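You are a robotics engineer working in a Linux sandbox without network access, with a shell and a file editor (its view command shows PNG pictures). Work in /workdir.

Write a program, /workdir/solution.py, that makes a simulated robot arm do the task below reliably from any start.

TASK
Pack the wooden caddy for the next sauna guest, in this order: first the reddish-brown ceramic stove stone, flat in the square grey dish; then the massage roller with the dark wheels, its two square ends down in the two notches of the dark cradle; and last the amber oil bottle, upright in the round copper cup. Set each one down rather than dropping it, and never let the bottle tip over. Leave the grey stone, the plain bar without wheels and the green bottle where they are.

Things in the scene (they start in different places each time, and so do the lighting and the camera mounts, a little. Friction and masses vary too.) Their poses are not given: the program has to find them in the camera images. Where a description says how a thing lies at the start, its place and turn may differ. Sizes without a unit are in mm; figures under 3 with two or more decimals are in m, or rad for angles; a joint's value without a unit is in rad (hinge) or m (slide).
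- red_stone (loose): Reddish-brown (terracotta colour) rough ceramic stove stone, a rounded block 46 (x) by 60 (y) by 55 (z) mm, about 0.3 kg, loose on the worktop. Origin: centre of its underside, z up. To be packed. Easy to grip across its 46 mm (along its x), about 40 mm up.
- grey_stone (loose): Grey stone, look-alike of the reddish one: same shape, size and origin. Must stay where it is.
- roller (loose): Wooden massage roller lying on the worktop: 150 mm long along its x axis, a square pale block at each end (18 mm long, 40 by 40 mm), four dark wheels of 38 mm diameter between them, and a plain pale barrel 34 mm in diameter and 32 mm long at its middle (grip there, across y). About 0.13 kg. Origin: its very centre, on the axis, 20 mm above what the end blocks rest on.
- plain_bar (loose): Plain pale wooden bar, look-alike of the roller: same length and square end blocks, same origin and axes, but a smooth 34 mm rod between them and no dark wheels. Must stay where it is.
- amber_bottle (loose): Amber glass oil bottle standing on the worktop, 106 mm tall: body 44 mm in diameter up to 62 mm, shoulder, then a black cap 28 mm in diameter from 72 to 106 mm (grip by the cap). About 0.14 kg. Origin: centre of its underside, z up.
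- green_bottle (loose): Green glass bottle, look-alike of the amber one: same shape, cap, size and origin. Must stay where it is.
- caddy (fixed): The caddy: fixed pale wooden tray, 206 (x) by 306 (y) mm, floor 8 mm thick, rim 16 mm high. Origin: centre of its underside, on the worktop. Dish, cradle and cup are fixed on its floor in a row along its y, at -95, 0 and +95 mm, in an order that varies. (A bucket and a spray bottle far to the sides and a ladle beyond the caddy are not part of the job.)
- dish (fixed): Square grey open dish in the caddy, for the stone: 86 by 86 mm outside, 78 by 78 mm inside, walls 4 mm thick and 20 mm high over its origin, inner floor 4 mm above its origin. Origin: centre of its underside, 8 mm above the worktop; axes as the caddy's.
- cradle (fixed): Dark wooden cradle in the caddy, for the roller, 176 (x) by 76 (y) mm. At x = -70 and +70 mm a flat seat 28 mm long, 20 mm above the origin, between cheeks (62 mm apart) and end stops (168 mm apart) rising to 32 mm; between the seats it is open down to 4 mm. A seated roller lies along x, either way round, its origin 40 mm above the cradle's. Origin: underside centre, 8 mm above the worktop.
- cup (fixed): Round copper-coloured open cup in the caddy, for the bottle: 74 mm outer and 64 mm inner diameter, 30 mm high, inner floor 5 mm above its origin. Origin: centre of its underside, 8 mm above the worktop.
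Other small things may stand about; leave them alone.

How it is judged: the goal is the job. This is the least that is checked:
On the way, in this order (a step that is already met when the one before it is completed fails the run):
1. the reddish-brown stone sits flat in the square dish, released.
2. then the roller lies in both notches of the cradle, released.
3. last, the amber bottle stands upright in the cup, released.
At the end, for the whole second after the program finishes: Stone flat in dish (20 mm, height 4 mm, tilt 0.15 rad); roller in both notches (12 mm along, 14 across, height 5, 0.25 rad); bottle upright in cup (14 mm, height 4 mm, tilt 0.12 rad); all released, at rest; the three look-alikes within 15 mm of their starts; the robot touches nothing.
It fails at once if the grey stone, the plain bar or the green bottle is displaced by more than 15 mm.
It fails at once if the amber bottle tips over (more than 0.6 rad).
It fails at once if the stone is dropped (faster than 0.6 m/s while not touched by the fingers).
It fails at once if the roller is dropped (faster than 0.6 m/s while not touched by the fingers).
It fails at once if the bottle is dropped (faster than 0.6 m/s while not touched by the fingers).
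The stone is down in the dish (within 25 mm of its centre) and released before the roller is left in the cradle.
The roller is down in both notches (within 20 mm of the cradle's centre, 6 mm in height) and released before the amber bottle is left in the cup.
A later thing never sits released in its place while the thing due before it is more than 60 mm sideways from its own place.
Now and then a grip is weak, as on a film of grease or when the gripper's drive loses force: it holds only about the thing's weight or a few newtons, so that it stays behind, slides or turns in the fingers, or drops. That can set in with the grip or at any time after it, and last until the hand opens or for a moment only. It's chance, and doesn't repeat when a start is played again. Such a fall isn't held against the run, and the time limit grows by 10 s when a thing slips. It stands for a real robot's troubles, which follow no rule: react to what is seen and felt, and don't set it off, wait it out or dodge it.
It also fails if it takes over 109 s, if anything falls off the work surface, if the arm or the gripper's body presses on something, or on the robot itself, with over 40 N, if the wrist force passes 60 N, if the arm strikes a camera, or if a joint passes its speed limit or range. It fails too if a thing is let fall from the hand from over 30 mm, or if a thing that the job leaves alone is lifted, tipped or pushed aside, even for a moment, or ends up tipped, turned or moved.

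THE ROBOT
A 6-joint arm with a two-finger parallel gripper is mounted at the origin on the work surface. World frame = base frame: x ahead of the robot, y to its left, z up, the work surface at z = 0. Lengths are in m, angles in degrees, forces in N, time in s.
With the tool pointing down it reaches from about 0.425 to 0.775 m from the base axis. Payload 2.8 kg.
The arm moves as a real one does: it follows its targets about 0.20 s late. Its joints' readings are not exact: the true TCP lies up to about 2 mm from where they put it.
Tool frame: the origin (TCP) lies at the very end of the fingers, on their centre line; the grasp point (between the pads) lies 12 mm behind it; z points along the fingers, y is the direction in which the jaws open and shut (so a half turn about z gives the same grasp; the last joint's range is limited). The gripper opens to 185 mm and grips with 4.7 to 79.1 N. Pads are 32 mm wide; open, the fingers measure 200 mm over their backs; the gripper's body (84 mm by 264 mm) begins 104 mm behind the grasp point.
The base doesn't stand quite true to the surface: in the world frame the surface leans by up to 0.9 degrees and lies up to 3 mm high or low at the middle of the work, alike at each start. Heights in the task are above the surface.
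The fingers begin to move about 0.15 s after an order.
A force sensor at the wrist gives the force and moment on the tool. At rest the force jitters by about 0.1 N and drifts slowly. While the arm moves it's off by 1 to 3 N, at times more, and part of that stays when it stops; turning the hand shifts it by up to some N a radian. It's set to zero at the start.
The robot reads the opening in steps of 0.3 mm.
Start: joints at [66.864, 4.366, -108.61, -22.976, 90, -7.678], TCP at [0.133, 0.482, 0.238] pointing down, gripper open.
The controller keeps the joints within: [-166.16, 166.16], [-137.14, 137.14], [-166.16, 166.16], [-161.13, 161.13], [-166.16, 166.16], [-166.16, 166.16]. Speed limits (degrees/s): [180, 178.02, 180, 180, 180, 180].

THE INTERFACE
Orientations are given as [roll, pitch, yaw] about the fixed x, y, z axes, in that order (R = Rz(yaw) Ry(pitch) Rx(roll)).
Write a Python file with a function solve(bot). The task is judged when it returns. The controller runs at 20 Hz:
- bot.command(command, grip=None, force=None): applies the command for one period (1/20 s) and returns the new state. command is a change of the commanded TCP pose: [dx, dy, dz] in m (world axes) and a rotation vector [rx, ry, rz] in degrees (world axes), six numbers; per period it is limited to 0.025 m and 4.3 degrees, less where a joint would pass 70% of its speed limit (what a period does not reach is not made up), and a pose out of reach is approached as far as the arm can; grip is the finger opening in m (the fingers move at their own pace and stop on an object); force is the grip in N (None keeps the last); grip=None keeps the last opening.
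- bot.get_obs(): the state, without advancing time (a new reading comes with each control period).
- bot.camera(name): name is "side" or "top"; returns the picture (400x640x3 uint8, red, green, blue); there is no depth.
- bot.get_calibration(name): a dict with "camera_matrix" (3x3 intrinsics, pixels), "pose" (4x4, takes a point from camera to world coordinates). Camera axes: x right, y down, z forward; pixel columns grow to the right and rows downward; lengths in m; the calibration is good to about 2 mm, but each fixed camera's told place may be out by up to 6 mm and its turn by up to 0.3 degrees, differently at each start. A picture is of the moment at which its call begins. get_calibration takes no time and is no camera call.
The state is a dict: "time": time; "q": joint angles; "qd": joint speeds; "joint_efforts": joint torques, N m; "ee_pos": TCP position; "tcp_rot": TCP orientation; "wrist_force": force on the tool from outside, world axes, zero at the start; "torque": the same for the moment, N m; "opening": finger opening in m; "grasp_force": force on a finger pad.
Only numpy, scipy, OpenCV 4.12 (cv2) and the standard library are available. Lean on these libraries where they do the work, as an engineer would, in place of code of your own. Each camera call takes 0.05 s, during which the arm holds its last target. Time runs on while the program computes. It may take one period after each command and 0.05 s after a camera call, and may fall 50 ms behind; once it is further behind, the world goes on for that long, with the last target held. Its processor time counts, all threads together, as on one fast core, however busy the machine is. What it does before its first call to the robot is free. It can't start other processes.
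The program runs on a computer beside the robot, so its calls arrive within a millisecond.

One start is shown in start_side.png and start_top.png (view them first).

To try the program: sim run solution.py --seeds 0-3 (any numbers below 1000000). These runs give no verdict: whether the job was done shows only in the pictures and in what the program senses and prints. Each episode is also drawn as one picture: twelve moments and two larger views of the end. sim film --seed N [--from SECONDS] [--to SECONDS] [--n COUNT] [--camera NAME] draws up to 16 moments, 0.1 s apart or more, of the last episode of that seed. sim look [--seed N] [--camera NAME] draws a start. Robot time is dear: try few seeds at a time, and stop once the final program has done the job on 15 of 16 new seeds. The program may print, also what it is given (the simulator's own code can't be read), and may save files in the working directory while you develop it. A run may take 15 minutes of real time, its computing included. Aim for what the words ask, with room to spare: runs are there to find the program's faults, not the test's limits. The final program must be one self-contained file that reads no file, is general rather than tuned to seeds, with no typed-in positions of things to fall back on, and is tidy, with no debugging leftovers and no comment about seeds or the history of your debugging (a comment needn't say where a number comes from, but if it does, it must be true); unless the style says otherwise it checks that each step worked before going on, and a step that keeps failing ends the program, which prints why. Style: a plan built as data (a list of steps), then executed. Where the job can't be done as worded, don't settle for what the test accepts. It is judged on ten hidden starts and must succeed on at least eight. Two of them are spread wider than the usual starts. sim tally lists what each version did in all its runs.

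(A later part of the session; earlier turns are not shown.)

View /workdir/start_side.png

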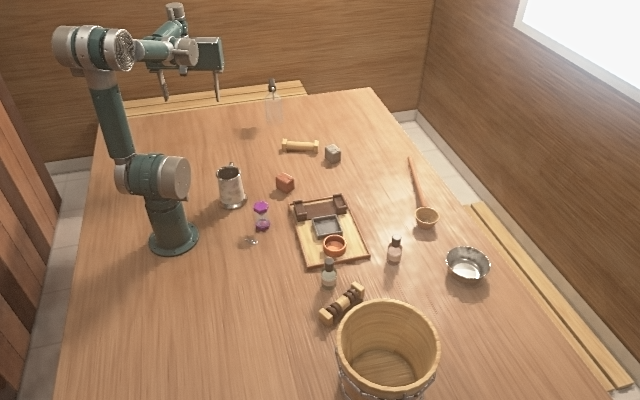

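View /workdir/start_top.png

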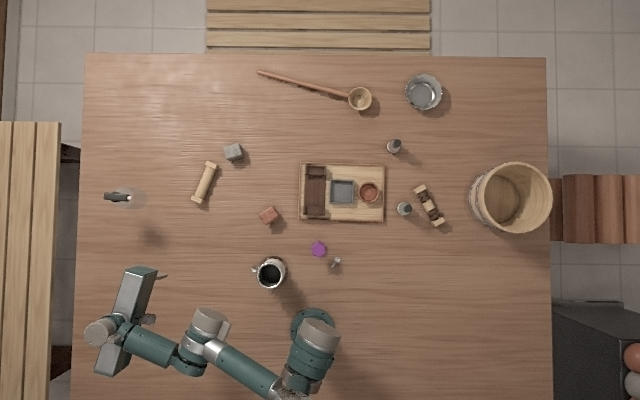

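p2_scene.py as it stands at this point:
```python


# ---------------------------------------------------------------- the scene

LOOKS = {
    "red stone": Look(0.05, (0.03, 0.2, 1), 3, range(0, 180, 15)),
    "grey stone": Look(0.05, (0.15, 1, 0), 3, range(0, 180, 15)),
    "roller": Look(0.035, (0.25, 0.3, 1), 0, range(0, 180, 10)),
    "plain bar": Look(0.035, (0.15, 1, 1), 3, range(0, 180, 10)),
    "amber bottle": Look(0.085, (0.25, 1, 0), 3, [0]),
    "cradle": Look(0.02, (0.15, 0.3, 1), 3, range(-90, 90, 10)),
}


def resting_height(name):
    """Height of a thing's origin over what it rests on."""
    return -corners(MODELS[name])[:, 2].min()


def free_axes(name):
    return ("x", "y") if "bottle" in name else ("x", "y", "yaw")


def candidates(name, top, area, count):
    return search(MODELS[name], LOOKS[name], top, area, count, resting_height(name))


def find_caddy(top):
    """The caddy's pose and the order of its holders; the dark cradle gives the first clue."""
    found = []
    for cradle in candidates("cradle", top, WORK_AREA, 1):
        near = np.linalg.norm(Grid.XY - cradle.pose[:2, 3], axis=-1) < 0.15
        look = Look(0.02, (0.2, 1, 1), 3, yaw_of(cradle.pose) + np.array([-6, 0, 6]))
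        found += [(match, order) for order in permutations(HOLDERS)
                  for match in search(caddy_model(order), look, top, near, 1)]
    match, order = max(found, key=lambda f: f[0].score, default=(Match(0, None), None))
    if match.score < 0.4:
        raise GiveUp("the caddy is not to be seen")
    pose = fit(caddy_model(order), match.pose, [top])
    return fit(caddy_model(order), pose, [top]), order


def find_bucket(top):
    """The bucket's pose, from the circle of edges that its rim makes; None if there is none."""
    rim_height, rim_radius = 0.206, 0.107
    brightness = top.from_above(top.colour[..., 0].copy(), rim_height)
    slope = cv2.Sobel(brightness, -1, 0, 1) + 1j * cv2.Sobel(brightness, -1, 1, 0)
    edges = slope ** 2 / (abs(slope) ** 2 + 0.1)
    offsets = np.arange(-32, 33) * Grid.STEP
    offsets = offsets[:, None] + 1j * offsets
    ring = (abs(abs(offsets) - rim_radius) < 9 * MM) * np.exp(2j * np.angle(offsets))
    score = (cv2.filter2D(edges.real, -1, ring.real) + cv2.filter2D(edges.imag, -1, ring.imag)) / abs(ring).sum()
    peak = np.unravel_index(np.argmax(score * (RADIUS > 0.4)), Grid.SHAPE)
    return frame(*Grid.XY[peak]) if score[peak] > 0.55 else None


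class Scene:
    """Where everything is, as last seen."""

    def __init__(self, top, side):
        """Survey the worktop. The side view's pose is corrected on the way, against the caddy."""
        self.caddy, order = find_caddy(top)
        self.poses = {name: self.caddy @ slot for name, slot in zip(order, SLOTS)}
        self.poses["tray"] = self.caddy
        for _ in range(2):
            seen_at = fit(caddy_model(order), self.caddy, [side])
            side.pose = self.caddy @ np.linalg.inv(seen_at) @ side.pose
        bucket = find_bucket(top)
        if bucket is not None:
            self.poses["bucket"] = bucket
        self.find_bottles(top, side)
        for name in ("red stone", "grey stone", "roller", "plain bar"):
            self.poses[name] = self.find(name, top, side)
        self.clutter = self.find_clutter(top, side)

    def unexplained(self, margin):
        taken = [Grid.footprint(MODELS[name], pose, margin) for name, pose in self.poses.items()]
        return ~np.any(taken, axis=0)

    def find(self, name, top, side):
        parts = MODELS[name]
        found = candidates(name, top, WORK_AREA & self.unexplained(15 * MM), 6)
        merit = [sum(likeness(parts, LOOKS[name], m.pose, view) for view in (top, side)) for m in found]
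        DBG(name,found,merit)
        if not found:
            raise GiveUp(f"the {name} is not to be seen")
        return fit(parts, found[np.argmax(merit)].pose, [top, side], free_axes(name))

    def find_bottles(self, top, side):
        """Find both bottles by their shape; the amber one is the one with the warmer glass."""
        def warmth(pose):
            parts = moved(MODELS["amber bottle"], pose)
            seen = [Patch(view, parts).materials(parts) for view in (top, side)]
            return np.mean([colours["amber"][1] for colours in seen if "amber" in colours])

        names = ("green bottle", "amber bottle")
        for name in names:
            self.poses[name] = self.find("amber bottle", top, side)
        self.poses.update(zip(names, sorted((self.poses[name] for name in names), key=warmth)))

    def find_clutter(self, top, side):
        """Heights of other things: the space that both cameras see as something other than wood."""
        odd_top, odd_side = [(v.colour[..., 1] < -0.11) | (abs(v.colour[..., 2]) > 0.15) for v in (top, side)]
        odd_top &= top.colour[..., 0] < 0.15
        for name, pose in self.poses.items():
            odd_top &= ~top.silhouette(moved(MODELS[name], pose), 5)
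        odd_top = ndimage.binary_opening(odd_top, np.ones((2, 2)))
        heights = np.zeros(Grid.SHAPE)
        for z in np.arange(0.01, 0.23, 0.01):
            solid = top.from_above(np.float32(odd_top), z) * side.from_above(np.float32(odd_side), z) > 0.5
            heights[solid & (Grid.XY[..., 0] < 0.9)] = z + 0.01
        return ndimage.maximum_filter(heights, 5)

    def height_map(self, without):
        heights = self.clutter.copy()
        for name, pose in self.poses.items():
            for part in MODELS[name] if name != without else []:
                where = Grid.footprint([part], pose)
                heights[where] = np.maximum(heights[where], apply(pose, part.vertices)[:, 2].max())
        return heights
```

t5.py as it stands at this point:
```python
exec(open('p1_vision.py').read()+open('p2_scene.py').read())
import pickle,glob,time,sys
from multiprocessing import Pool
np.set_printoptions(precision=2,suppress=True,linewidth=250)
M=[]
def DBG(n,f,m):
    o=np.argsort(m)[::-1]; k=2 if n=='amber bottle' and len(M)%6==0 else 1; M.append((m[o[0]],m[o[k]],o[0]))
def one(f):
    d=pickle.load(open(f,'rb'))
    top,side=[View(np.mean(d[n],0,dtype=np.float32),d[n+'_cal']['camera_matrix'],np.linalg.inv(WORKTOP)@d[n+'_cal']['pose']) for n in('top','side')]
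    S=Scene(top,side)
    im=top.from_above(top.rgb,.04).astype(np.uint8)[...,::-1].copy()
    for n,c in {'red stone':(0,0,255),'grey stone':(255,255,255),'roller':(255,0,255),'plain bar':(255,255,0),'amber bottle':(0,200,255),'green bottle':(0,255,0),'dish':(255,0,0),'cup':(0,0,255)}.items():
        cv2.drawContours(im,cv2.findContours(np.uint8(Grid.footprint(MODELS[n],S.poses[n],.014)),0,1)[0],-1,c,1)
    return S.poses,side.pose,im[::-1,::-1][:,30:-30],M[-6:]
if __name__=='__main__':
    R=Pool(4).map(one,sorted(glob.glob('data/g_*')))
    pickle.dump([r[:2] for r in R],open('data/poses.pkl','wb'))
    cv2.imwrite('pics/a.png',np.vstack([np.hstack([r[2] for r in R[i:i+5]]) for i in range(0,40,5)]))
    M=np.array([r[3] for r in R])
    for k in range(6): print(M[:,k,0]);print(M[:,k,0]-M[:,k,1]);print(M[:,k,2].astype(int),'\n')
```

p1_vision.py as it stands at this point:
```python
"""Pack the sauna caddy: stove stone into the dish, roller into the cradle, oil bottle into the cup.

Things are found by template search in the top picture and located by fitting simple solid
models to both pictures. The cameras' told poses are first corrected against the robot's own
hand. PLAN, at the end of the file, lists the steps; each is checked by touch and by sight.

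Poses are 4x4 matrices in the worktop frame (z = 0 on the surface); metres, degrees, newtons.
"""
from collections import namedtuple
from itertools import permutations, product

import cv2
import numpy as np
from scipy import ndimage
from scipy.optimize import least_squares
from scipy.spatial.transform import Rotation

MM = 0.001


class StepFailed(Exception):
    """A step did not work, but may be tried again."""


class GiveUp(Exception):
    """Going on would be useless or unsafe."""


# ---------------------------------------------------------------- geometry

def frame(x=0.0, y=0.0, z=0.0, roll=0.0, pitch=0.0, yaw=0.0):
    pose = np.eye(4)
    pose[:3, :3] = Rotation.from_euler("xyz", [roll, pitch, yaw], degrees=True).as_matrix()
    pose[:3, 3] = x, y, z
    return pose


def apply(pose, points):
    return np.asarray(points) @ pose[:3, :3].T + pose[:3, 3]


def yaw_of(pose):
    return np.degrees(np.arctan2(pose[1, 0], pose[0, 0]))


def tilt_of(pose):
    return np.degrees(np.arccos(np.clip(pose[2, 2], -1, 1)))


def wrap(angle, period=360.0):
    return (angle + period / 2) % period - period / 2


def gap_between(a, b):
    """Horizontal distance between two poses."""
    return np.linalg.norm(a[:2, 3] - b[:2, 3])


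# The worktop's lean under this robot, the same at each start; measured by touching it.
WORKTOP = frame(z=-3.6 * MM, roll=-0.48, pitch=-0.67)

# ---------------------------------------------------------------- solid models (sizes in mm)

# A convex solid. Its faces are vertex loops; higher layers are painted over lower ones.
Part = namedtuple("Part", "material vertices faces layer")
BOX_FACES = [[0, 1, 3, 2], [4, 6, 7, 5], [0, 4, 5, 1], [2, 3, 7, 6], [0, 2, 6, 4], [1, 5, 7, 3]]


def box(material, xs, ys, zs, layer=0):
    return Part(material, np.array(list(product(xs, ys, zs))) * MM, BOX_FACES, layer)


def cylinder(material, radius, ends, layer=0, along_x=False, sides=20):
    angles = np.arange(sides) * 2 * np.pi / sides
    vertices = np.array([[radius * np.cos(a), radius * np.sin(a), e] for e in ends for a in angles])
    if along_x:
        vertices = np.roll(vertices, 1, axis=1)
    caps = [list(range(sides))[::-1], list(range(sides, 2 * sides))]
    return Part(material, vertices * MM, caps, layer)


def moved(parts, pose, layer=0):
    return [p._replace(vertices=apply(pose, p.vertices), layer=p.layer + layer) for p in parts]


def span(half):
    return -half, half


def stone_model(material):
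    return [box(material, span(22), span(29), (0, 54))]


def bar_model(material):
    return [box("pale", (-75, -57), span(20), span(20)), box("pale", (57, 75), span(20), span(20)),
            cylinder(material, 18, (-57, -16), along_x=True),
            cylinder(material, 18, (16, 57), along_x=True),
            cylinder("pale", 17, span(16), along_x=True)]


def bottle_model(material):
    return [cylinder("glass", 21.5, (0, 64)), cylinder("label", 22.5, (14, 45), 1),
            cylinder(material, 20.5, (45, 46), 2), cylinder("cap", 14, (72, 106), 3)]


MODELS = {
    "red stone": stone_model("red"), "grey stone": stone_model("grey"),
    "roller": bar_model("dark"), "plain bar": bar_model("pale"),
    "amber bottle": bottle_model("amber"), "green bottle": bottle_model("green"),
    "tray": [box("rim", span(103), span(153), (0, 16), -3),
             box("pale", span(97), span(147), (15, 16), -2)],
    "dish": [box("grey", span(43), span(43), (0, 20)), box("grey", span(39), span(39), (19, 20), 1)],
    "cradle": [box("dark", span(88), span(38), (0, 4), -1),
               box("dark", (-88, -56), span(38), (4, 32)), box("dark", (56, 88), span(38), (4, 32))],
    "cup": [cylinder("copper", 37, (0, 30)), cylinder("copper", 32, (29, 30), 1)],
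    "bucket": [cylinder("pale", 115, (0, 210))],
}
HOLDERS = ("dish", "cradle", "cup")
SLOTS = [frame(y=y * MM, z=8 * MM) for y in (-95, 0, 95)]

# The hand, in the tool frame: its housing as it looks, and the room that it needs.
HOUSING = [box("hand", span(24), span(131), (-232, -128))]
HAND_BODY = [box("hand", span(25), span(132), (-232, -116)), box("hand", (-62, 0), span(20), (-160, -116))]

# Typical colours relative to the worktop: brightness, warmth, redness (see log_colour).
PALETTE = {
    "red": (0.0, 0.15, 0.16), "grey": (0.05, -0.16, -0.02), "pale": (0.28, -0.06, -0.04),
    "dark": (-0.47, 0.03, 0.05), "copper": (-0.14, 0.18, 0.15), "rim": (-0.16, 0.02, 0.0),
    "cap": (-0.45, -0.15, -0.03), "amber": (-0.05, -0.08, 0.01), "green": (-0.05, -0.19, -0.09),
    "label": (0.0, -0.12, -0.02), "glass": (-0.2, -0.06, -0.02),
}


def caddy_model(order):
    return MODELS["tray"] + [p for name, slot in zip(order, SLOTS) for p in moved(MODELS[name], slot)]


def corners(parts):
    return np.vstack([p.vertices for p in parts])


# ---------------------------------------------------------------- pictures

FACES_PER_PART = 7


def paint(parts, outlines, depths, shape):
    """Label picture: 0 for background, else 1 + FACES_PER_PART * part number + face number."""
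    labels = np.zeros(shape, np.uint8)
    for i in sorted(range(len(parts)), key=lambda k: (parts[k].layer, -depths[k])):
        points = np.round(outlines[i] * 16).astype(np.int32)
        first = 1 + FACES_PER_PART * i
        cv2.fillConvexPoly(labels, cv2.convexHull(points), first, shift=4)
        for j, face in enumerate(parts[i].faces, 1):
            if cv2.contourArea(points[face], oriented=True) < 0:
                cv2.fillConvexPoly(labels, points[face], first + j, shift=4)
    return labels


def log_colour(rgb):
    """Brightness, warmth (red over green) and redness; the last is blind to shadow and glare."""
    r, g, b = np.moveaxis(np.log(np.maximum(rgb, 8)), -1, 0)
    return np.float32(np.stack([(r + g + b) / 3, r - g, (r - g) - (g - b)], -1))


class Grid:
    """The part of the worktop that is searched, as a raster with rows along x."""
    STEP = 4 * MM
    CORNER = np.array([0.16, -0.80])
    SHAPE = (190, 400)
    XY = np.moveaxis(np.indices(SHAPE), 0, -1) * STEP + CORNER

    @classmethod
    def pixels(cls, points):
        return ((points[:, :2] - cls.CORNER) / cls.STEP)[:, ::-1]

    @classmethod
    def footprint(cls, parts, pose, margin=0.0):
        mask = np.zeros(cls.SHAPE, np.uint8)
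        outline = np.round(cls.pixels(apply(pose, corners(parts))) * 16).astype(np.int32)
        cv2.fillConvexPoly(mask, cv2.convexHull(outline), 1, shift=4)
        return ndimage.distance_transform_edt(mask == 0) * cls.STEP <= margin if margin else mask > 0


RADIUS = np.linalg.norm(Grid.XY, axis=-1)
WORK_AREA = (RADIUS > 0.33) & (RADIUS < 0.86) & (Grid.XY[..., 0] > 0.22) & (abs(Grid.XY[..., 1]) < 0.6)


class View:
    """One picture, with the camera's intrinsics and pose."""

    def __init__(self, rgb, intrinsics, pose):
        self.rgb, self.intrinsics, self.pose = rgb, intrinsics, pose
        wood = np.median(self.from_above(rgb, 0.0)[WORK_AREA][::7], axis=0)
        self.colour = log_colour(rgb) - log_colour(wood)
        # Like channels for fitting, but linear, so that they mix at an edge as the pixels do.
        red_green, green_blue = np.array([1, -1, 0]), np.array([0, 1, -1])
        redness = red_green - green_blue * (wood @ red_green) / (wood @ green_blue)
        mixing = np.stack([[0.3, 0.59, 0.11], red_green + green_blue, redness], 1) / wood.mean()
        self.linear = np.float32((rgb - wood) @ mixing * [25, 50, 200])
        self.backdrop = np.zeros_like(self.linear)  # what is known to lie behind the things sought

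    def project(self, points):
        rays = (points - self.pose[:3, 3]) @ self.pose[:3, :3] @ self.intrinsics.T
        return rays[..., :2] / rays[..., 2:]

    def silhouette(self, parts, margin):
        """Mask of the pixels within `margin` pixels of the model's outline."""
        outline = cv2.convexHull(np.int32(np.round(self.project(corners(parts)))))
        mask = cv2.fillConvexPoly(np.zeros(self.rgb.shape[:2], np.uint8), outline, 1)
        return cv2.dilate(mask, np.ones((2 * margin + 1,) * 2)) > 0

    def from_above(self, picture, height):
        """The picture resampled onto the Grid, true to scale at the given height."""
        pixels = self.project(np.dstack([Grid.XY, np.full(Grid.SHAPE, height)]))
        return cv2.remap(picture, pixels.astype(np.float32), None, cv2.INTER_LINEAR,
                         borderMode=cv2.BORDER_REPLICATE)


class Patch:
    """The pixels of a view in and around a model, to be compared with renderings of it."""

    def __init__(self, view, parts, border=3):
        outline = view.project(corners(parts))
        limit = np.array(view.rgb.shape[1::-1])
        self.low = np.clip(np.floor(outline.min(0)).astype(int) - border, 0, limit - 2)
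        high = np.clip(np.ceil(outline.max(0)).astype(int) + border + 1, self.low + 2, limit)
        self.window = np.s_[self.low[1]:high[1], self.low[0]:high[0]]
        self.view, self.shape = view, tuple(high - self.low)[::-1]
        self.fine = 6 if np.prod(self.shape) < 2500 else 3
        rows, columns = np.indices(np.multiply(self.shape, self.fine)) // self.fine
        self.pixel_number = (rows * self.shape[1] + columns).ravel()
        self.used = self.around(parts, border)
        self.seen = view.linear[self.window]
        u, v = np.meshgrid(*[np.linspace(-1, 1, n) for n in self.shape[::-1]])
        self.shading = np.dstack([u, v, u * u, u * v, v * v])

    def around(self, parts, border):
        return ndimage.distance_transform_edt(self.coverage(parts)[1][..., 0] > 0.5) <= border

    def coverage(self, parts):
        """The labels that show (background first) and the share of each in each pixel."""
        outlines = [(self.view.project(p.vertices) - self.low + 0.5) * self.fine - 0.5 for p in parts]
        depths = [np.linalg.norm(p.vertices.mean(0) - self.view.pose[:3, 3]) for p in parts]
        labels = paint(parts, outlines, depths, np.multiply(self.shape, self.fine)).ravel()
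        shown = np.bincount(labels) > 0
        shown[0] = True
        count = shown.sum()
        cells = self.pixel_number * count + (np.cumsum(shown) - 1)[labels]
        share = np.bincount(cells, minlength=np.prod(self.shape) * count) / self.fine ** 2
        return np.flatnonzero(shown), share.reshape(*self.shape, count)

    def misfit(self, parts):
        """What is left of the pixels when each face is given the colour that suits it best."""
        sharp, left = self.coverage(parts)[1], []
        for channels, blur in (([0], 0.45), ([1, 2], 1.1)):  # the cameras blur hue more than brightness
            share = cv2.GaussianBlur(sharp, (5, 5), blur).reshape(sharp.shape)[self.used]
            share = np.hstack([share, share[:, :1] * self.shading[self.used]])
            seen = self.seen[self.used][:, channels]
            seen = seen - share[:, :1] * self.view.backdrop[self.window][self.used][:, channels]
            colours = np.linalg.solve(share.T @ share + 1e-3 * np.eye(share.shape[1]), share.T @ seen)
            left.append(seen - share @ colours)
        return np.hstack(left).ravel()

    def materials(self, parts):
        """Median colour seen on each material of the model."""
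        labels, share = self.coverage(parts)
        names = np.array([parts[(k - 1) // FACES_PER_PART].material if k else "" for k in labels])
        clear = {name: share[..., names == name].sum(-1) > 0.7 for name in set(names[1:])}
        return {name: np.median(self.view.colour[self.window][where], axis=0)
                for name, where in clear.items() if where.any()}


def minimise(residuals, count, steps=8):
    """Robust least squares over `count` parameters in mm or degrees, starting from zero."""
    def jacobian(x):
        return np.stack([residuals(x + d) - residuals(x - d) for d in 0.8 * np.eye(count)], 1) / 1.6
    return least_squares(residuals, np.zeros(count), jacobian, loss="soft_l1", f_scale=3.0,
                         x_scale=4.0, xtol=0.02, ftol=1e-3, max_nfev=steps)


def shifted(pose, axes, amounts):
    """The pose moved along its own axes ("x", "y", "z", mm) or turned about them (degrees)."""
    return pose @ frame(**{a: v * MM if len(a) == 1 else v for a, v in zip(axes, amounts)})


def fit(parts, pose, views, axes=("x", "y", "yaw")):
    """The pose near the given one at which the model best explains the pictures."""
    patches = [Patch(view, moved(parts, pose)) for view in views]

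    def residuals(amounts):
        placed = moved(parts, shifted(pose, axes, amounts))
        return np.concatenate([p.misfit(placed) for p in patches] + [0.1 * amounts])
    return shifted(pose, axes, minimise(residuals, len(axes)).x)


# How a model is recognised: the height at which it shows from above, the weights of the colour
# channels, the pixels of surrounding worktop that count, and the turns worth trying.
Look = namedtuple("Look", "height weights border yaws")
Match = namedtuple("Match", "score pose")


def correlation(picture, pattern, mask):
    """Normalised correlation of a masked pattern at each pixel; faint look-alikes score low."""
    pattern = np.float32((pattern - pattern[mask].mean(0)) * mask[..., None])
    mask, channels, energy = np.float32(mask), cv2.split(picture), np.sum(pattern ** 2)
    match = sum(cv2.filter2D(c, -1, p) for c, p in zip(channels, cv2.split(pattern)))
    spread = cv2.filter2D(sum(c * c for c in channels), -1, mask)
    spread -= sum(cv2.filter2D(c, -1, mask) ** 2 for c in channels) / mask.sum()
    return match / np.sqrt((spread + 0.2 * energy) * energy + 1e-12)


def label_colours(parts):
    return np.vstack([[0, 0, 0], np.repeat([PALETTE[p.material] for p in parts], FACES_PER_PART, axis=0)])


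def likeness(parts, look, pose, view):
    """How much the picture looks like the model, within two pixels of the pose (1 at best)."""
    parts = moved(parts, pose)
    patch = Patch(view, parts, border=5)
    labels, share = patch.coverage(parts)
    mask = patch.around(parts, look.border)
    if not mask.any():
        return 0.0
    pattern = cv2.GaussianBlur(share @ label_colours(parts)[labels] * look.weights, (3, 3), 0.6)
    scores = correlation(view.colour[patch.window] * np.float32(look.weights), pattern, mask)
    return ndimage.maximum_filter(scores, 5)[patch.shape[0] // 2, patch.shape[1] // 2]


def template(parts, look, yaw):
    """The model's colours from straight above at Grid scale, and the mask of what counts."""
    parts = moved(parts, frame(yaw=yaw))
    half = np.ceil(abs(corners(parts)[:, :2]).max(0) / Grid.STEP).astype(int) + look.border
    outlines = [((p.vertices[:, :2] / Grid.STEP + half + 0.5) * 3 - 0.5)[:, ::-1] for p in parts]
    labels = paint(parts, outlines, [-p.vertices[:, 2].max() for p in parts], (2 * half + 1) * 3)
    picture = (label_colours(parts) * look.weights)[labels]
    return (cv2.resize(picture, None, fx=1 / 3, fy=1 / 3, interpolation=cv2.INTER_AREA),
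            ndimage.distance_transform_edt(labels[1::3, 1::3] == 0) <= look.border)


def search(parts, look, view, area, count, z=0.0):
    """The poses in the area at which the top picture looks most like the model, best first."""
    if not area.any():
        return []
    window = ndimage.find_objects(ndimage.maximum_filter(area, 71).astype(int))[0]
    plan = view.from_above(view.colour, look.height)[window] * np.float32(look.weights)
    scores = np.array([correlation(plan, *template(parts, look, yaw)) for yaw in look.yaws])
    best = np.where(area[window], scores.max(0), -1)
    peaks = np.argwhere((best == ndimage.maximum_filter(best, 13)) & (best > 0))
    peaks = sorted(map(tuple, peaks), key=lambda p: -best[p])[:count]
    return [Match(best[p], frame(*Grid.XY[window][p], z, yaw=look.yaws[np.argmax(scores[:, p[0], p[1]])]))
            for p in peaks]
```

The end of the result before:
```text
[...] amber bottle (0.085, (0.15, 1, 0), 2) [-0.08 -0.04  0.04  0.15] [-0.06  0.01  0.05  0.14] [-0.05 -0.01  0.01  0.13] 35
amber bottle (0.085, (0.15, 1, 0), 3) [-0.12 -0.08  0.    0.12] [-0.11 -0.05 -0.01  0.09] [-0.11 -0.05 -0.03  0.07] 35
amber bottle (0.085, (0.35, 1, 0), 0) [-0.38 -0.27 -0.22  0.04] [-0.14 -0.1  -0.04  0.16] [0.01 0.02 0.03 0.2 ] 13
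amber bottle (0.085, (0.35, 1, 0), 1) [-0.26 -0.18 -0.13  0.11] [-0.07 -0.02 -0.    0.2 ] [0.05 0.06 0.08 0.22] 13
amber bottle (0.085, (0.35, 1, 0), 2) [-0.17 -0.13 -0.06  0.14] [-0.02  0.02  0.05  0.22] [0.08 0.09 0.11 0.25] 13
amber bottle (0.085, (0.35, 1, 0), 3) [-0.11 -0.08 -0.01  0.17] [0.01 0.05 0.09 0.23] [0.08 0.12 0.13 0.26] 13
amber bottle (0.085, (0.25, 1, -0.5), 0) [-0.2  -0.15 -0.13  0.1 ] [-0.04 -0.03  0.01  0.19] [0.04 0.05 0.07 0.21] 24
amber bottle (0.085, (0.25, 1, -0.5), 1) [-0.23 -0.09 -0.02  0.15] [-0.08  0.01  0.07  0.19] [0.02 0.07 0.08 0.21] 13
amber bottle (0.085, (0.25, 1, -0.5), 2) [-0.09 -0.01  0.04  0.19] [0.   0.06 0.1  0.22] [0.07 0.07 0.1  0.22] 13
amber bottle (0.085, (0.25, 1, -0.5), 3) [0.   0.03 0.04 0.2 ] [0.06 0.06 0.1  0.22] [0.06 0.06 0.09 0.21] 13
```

```bash
cd /workdir; cat > p2_scene.py <<'E'


# ---------------------------------------------------------------- the scene

LOOKS = {
    "red stone": Look(0.05, (0.03, 0.2, 1), 3, range(0, 180, 15)),
    "grey stone": Look(0.05, (0.15, 1, 0), 3, range(0, 180, 15)),
    "roller": Look(0.035, (0.25, 0.2, 0.6), 2, range(0, 180, 10)),
    "plain bar": Look(0.035, (0.25, 0.7, 0.7), 2, range(0, 180, 10)),
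    "amber bottle": Look(0.085, (0.3, 1, 0), 3, [0]),
    "cradle": Look(0.02, (0.15, 0.3, 1), 3, range(-90, 90, 10)),
}


def resting_height(name):
    """Height of a thing's origin over what it rests on."""
    return -corners(MODELS[name])[:, 2].min()


def flat_axes(name):
    return ("x", "y") if "bottle" in name else ("x", "y", "yaw")


def candidates(name, top, area, count, z=0.0):
    look = LOOKS[name]._replace(height=LOOKS[name].height + z)
    return [m.pose for m in search(MODELS[name], look, top, area, count, resting_height(name) + z)]


def stripe_contrast(pose, top):
    """The weakest of the four pale-to-dark steps along a roller; about zero for anything else."""
    def brightness(xs):
        points = apply(pose, np.array(list(product(xs, (-6, 0, 6), [18]))) * MM)
        return np.median(ndimage.map_coordinates(top.colour[..., 0], top.project(points).T[::-1], order=1))

    pale = [brightness(xs) for xs in ((-70, -66, -62), (-8, 0, 8), (62, 66, 70))]
    dark = [brightness(side * np.arange(24, 50, 5)) for side in (-1, 1)]
    return min(min(pale[:2]) - dark[0], min(pale[1:]) - dark[1])


def merit(name, pose, top, side):
    """The evidence for a thing being at a pose. The bucket may hide a bar from the side camera."""
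    score = likeness(MODELS[name], LOOKS[name], pose, top)
    if name == "roller":
        return score + stripe_contrast(pose, top)
    return score + likeness(MODELS[name], LOOKS[name], pose, side) * (0.2 if name == "plain bar" else 1)


def find_caddy(top):
    """The caddy's pose and the order of its holders; the dark cradle gives the first clue."""
    found = []
    for cradle in candidates("cradle", top, WORK_AREA, 1):
        near = np.linalg.norm(Grid.XY - cradle[:2, 3], axis=-1) < 0.13
        look = Look(0.02, (0.2, 1, 1), 3, yaw_of(cradle) + np.array([-4, 4]))
        found += [(match, order) for order in permutations(HOLDERS)
                  for match in search(caddy_model(order), look, top, near, 1)]
    match, order = max(found, key=lambda f: f[0].score, default=(Match(0, None), None))
    if match.score < 0.5:
        raise GiveUp("the caddy is not to be seen")
    pose = fit(caddy_model(order), match.pose, [top])
    return fit(caddy_model(order), pose, [top]), order


def find_bucket(top):
    """The bucket's pose, from the circle of edges that its rim makes; None if there is none."""
    rim_height, rim_radius = 0.206, 0.107
    brightness = top.from_above(top.colour[..., 0].copy(), rim_height)
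    slope = cv2.Sobel(brightness, -1, 0, 1) + 1j * cv2.Sobel(brightness, -1, 1, 0)
    edges = slope ** 2 / (abs(slope) ** 2 + 0.1)
    offsets = np.arange(-32, 33) * Grid.STEP
    offsets = offsets[:, None] + 1j * offsets
    ring = (abs(abs(offsets) - rim_radius) < 9 * MM) * np.exp(2j * np.angle(offsets))
    score = (cv2.filter2D(edges.real, -1, ring.real) + cv2.filter2D(edges.imag, -1, ring.imag)) / abs(ring).sum()
    peak = np.unravel_index(np.argmax(score * (RADIUS > 0.4)), Grid.SHAPE)
    return frame(*Grid.XY[peak]) if score[peak] > 0.55 else None


def correct_camera(view, sightings):
    """The camera pose that puts points seen at given pixels where they are known to be."""
    told = view.pose
    axes, spread = ("x", "y", "z", "roll", "pitch", "yaw"), np.array([3.5] * 3 + [0.17] * 3)
    points, pixels = map(np.array, zip(*sightings))

    def residuals(x):
        seen = project(points, view.intrinsics, shifted(told, axes, x * spread))
        return np.r_[(seen - pixels).ravel() / 0.25, x]
    return shifted(told, axes, least_squares(residuals, np.zeros(6)).x * spread)


def sight_hand(view, hand):
    """The pixel at which the middle of the hand's housing shows, with the point itself."""
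    pose = hand
    for border in (6, 4):
        patch = Patch(view, moved(HOUSING, pose), border)
        patch.used &= ~view.silhouette(moved(WRIST, pose), 2)[patch.window]
        pose = refine(HOUSING, pose, [patch], ("x", "y", "yaw"))
    if gap_between(pose, hand) > 25 * MM:
        raise GiveUp("the top camera does not show the hand where it should be")
    middle = [0, 0, corners(HOUSING)[:, 2].min()]
    return apply(hand, middle), view.project(apply(pose, middle))


class Scene:
    """Where everything is, as last seen."""

    def __init__(self, top, side):
        """Survey the worktop. The side view's pose is corrected on the way, against the caddy."""
        caddy, order = find_caddy(top)
        self.poses = {"tray": caddy, **{name: caddy @ slot for name, slot in zip(order, SLOTS)}}
        for _ in range(2):
            seen_at = fit(caddy_model(order), caddy, [side])
            marks = np.array([[0, -0.1, 0.02], [0, 0.1, 0.02]])
            side.pose = correct_camera(side, zip(apply(caddy, marks), side.project(apply(seen_at, marks))))
        bucket = find_bucket(top)
        if bucket is not None:
            self.poses["bucket"] = bucket
        self.find_bottles(top, side)
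        for name in ("red stone", "grey stone", "roller", "plain bar"):
            self.poses[name] = self.find(name, top, side)
        self.clutter = self.find_clutter(top, side)

    def covered(self, names):
        return np.any([Grid.footprint(MODELS[name], self.poses[name]) for name in names], axis=0)

    def find(self, name, top, side):
        """The pose of a thing standing on a part of the worktop not yet accounted for."""
        area = WORK_AREA & ~ndimage.maximum_filter(self.covered(self.poses), 7)
        found = [Match(merit(name, pose, top, side), pose) for pose in candidates(name, top, area, 5)]
        DBG(name,found)
        best = max(found, key=lambda m: m.score, default=Match(0, None))
        if best.score < 0.4:
            raise GiveUp(f"the {name} is not to be seen")
        return fit(MODELS[name], best.pose, [top, side], flat_axes(name))

    def find_bottles(self, top, side):
        """Find both bottles by their shape; the amber one is the one with the warmer glass."""
        def warmth(pose):
            glass = apply(pose, [[0.011 * np.cos(a), 0.011 * np.sin(a), 0.046] for a in range(12)])
            return np.mean([ndimage.map_coordinates(v.colour[..., 1], v.project(glass).T[::-1], order=1)
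                            for v in (top, side)])

        names = ("green bottle", "amber bottle")
        for name in names:
            self.poses[name] = self.find("amber bottle", top, side)
        self.w=[warmth(self.poses[n]) for n in names]
        self.poses.update(zip(names, sorted((self.poses[name] for name in names), key=warmth)))

    def find_clutter(self, top, side):
        """Heights of other things: the space that both cameras see as something other than wood."""
        odd_top, odd_side = [(v.colour[..., 1] < -0.11) | (abs(v.colour[..., 2]) > 0.15) for v in (top, side)]
        odd_top &= top.colour[..., 0] < 0.15
        for name, pose in self.poses.items():
            odd_top &= ~top.silhouette(moved(MODELS[name], pose), 5)
        odd_top = ndimage.binary_opening(odd_top, np.ones((2, 2)))
        heights = np.zeros(Grid.SHAPE)
        for z in np.arange(0.01, 0.21, 0.01):
            solid = top.from_above(np.float32(odd_top), z) * side.from_above(np.float32(odd_side), z) > 0.5
            heights[solid] = z + 0.01
        return ndimage.maximum_filter(heights, 3)

    def relocate(self, name, top, side, expected):
        """Look for a thing that has been handled: where it is expected, and wherever it may lie."""
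        parts = MODELS[name]
        others = self.covered(n for n in self.poses if n not in (name, "tray", *HOLDERS))
        novel = np.linalg.norm(top.linear - top.backdrop, axis=-1)
        novel = ndimage.uniform_filter(top.from_above(np.float32(novel), LOOKS[name].height), 5)
        area = WORK_AREA & ~others & (novel > 5)
        guesses = [expected]
        for pose in candidates(name, top, area, 4):
            pose[2, 3] += 12 * MM * self.in_caddy(pose)
            guesses.append(pose)
        scores = [merit(name, pose, top, side) for pose in guesses]
        DBG2(name,guesses,scores)
        if max(scores) < 0.5:
            raise GiveUp(f"the {name} is not to be seen the right way up")
        pose = fit(parts, guesses[np.argmax(scores)], [top, side], flat_axes(name))
        if self.in_caddy(pose, margin=abs(corners(parts)[:, :2]).max()):
            pose = fit(parts, pose, [top, side], flat_axes(name) + ("z", "roll", "pitch"))
        self.poses[name] = pose
        return pose

    def in_caddy(self, pose, margin=0.0):
        x, y, _ = apply(np.linalg.inv(self.poses["tray"]), pose[:3, 3])
        return abs(x) < 103 * MM + margin and abs(y) < 153 * MM + margin

    def height_map(self, without=None):
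        heights = self.clutter.copy()
        for name in self.poses.keys() - {without}:
            for part in moved(MODELS[name], self.poses[name]):
                where = Grid.footprint([part], np.eye(4))
                heights[where] = np.maximum(heights[where], part.vertices[:, 2].max())
        return heights
E
python3 - <<'E'
s=open('p1_vision.py').read()
a=s.index('\n    def materials');b=s.index('def shifted');s=s[:a]+'\n\n'+s[b:]
a=s.index('def fit(');b=s.index('# How a model is rec')
s=s[:a]+'''def refine(parts, pose, patches, axes):
    """The pose near the given one at which the model best explains the patches."""
    def residuals(amounts):
        placed = moved(parts, shifted(pose, axes, amounts))
        return np.concatenate([p.misfit(placed) for p in patches] + [0.1 * amounts])

    def jacobian(amounts):
        steps = 0.8 * np.eye(len(axes))
        return np.stack([residuals(amounts + d) - residuals(amounts - d) for d in steps], 1) / 1.6

    result = least_squares(residuals, np.zeros(len(axes)), jacobian, loss="soft_l1", f_scale=3.0,
                           x_scale=4.0, xtol=0.03, ftol=1e-3, max_nfev=7)
    return shifted(pose, axes, result.x)


def fit(parts, pose, views, axes=("x", "y", "yaw")):
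    return refine(parts, pose, [Patch(view, moved(parts, pose)) for view in views], axes)


'''+s[b:]
s=s.replace('''        rays = (points - self.pose[:3, 3]) @ self.pose[:3, :3] @ self.intrinsics.T
        return rays[..., :2] / rays[..., 2:]
''','''        return project(points, self.intrinsics, self.pose)
''').replace('class View:','''def project(points, intrinsics, camera_pose):
    rays = (points - camera_pose[:3, 3]) @ camera_pose[:3, :3] @ intrinsics.T
    return rays[..., :2] / rays[..., 2:]


class View:''')
s=s.replace("def footprint(cls, parts, pose, margin=0.0)","def footprint(cls, parts, pose)").replace("return ndimage.distance_transform_edt(mask == 0) * cls.STEP <= margin if margin else mask > 0","return mask > 0")
s=s.replace("(RADIUS > 0.33) & (RADIUS < 0.86)","(RADIUS > 0.3) & (RADIUS < 0.82)")
a=s.index('# The hand, in');b=s.index('# Typical col')
s=s[:a]+'''# The hand, in the tool frame: its housing as it looks, and the arm that hides part of it.
HOUSING = [box("hand", span(24), span(131), (-232, -128))]
WRIST = [box("hand", (-120, 40), span(48), (-350, -128))]

'''+s[b:]
open('p1_vision.py','w').write(s)
s=open('t5.py').read()
s=s.replace("def DBG(n,f,m):\n","def DBG(n,f):\n    m=[x.score for x in f]\n").replace("Grid.footprint(MODELS[n],S.poses[n],.014)","ndimage.maximum_filter(Grid.footprint(MODELS[n],S.poses[n]),7)").replace(",M[-6:]",",M[-6:],S.w,time.process_time()-t").replace("    d=pickle","    t=time.process_time();d=pickle")
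s+="    print(np.sort([r[4] for r in R]).T,np.array([r[5] for r in R]))\n"
open('t5.py','w').write(s)
E
OPENBLAS_NUM_THREADS=1 OPENCV_FOR_THREADS_NUM=1 python3 t5.py
```

View /workdir/pics/a.png

```text
[1.06 1.14 0.86 1.01 1.19 1.17 1.13 1.07 1.23 1.02 1.06 1.14 1.29 1.14 1.15 1.03 1.21 1.12 1.07 1.26 0.89 1.36 1.1  1.14 1.2  1.28 1.05 1.24 1.03 0.77 1.15 1.   0.99 1.01 1.12 0.99 1.16 0.93 1.12 0.92]
[0.69 0.59 0.45 0.72 0.62 0.82 0.8  0.68 0.68 0.46 0.74 0.58 0.72 0.84 0.75 0.55 0.73 0.81 0.57 0.61 0.64 0.84 0.56 0.49 0.51 0.66 0.42 0.73 0.61 0.19 0.76 0.67 0.63 0.6  0.56 0.47 0.82 0.57 0.68 0.46]
[0 1 0 0 0 1 0 0 1 1 0 1 0 0 0 0 0 0 1 0 1 0 0 0 0 0 0 1 1 1 1 1 1 0 0 0 1 0 0 1] 

[1.04 1.07 0.69 0.63 1.03 0.88 0.94 0.97 0.96 0.91 0.93 0.83 1.11 0.59 0.98 1.03 1.04 1.05 1.   0.98 0.88 1.22 0.75 0.98 0.99 1.09 0.93 1.08 0.98 0.7  1.   0.99 0.91 0.83 0.94 0.85 1.05 0.77 0.98 0.89]
[0.68 0.52 0.27 0.27 0.47 0.53 0.61 0.58 0.41 0.35 0.61 0.27 0.55 0.13 0.58 0.55 0.55 0.73 0.5  0.34 0.63 0.7  0.22 0.33 0.3  0.47 0.3  0.57 0.55 0.12 0.61 0.66 0.55 0.41 0.39 0.32 0.7  0.41 0.54 0.43]
[0 0 0 0 0 0 0 0 0 0 0 0 0 0 0 0 0 0 0 0 0 0 0 0 0 0 0 0 0 0 0 0 0 0 0 0 0 0 0 0] 

[1.56 1.61 1.62 1.43 1.67 1.3  1.66 1.48 1.59 1.59 1.57 1.67 1.6  1.35 1.5  1.72 1.49 1.62 1.68 1.61 1.58 1.66 1.45 1.64 1.44 1.4  1.54 1.65 1.49 1.54 1.72 1.53 1.61 1.61 1.69 1.69 1.65 1.54 1.44 1.59]
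[0.53 0.63 1.33 0.42 0.84 0.22 0.8  0.47 0.58 0.54 0.68 1.23 1.33 0.15 0.53 0.79 1.11 0.65 0.67 0.6  0.59 0.81 0.39 0.74 0.69 0.42 0.58 0.67 0.51 0.69 1.26 0.58 0.71 0.61 0.72 0.73 0.64 0.74 0.58 0.59]
[0 0 0 0 0 1 0 1 0 0 0 0 0 1 0 0 0 0 0 0 1 0 1 0 0 1 0 0 1 0 0 0 0 0 0 0 0 0 0 1] 

[1.38 1.37 1.22 1.05 1.4  1.32 1.39 1.42 1.38 1.2  1.44 1.6  1.64 1.3  1.48 1.44 1.43 1.43 1.35 1.47 1.23 1.43 1.28 1.4  1.41 1.68 1.18 1.45 1.37 0.65 1.47 1.34 1.24 1.5  1.53 1.6  1.55 0.95 1.47 1.18]
[0.73 0.74 0.68 0.48 0.79 0.64 0.54 0.98 0.48 0.71 0.87 0.98 1.09 0.64 0.85 0.85 0.6  0.91 0.76 0.82 0.7  0.78 0.69 0.65 0.62 0.93 0.66 0.93 0.82 0.14 0.85 0.73 0.63 0.85 0.96 0.97 0.65 0.33 0.98 0.59]
[0 0 0 0 0 0 0 0 0 0 0 0 0 0 0 0 0 0 0 0 0 0 0 0 0 0 0 0 0 0 0 0 0 0 0 0 0 0 0 0] 

[1.44 1.13 1.5  1.45 1.41 1.29 1.36 1.45 1.24 1.31 1.39 1.17 1.43 1.26 1.46 1.08 1.33 1.21 1.57 1.44 1.49 1.1  1.25 1.73 1.29 1.24 1.56 1.41 1.37 1.49 1.45 1.36 1.14 1.22 1.37 1.15 1.34 1.25 1.31 1.12]
[0.86 0.33 0.38 0.33 0.99 0.75 0.71 1.03 0.67 0.61 0.9  0.69 0.57 0.3  0.88 0.55 0.76 0.76 1.03 0.9  0.58 0.41 0.6  1.16 0.59 0.49 1.07 0.5  0.88 0.57 1.   0.31 0.67 0.67 0.79 0.47 0.74 0.47 0.57 0.59]
[0 0 0 0 0 0 0 0 0 0 0 0 0 0 0 0 0 0 0 0 0 0 0 0 0 0 0 0 0 0 0 0 0 0 0 0 0 0 0 0] 

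[0.83 0.9  0.69 0.67 0.68 0.8  0.81 0.74 0.79 0.62 0.8  0.75 0.57 0.79 0.76 0.78 0.85 0.74 0.89 0.75 0.75 0.89 0.88 0.76 0.64 0.79 0.79 0.85 0.66 0.77 0.61 0.75 0.89 0.84 0.94 0.82 0.71 0.87 0.74 0.71]
[0.38 0.41 0.26 0.17 0.21 0.34 0.39 0.21 0.29 0.15 0.33 0.29 0.08 0.32 0.18 0.25 0.44 0.39 0.45 0.29 0.2  0.46 0.37 0.25 0.14 0.28 0.31 0.38 0.13 0.16 0.15 0.18 0.45 0.35 0.34 0.29 0.21 0.35 0.19 0.22]
[0 0 0 0 0 0 0 0 0 0 0 0 0 0 0 0 0 0 0 0 0 0 0 0 0 0 0 0 0 0 0 0 0 0 0 0 0 0 0 0] 

[[-0.24 -0.25 -0.21 -0.21 -0.26 -0.21 -0.24 -0.24 -0.24 -0.2  -0.17 -0.24 -0.27 -0.19 -0.25 -0.23 -0.25 -0.24 -0.25 -0.24 -0.21 -0.28 -0.23 -0.24 -0.26 -0.26 -0.21 -0.28 -0.24 -0.17 -0.22 -0.24 -0.24 -0.23 -0.25 -0.23 -0.26 -0.21 -0.21 -0.22]
 [-0.12 -0.07 -0.09 -0.1  -0.06 -0.1  -0.07 -0.12 -0.07 -0.09 -0.06 -0.09 -0.07 -0.08 -0.13 -0.12 -0.1  -0.09 -0.09 -0.05 -0.12 -0.09 -0.12 -0.1  -0.1  -0.09 -0.1  -0.09 -0.09 -0.06 -0.1  -0.09 -0.09 -0.08 -0.06 -0.05 -0.06 -0.06 -0.12 -0.08]] [5.44 5.86 5.7  5.58 5.91 5.6  6.25 5.43 5.86 5.94 5.92 5.52 5.52 5.64 5.32 5.38 6.12 5.73 5.67 5.8  5.77 5.6  5.63 5.71 5.99 5.56 5.58 6.01 5.86 5.59 6.18 5.49 5.82 5.78 5.46 5.5  5.63 4.57 5.77 5.26]
```

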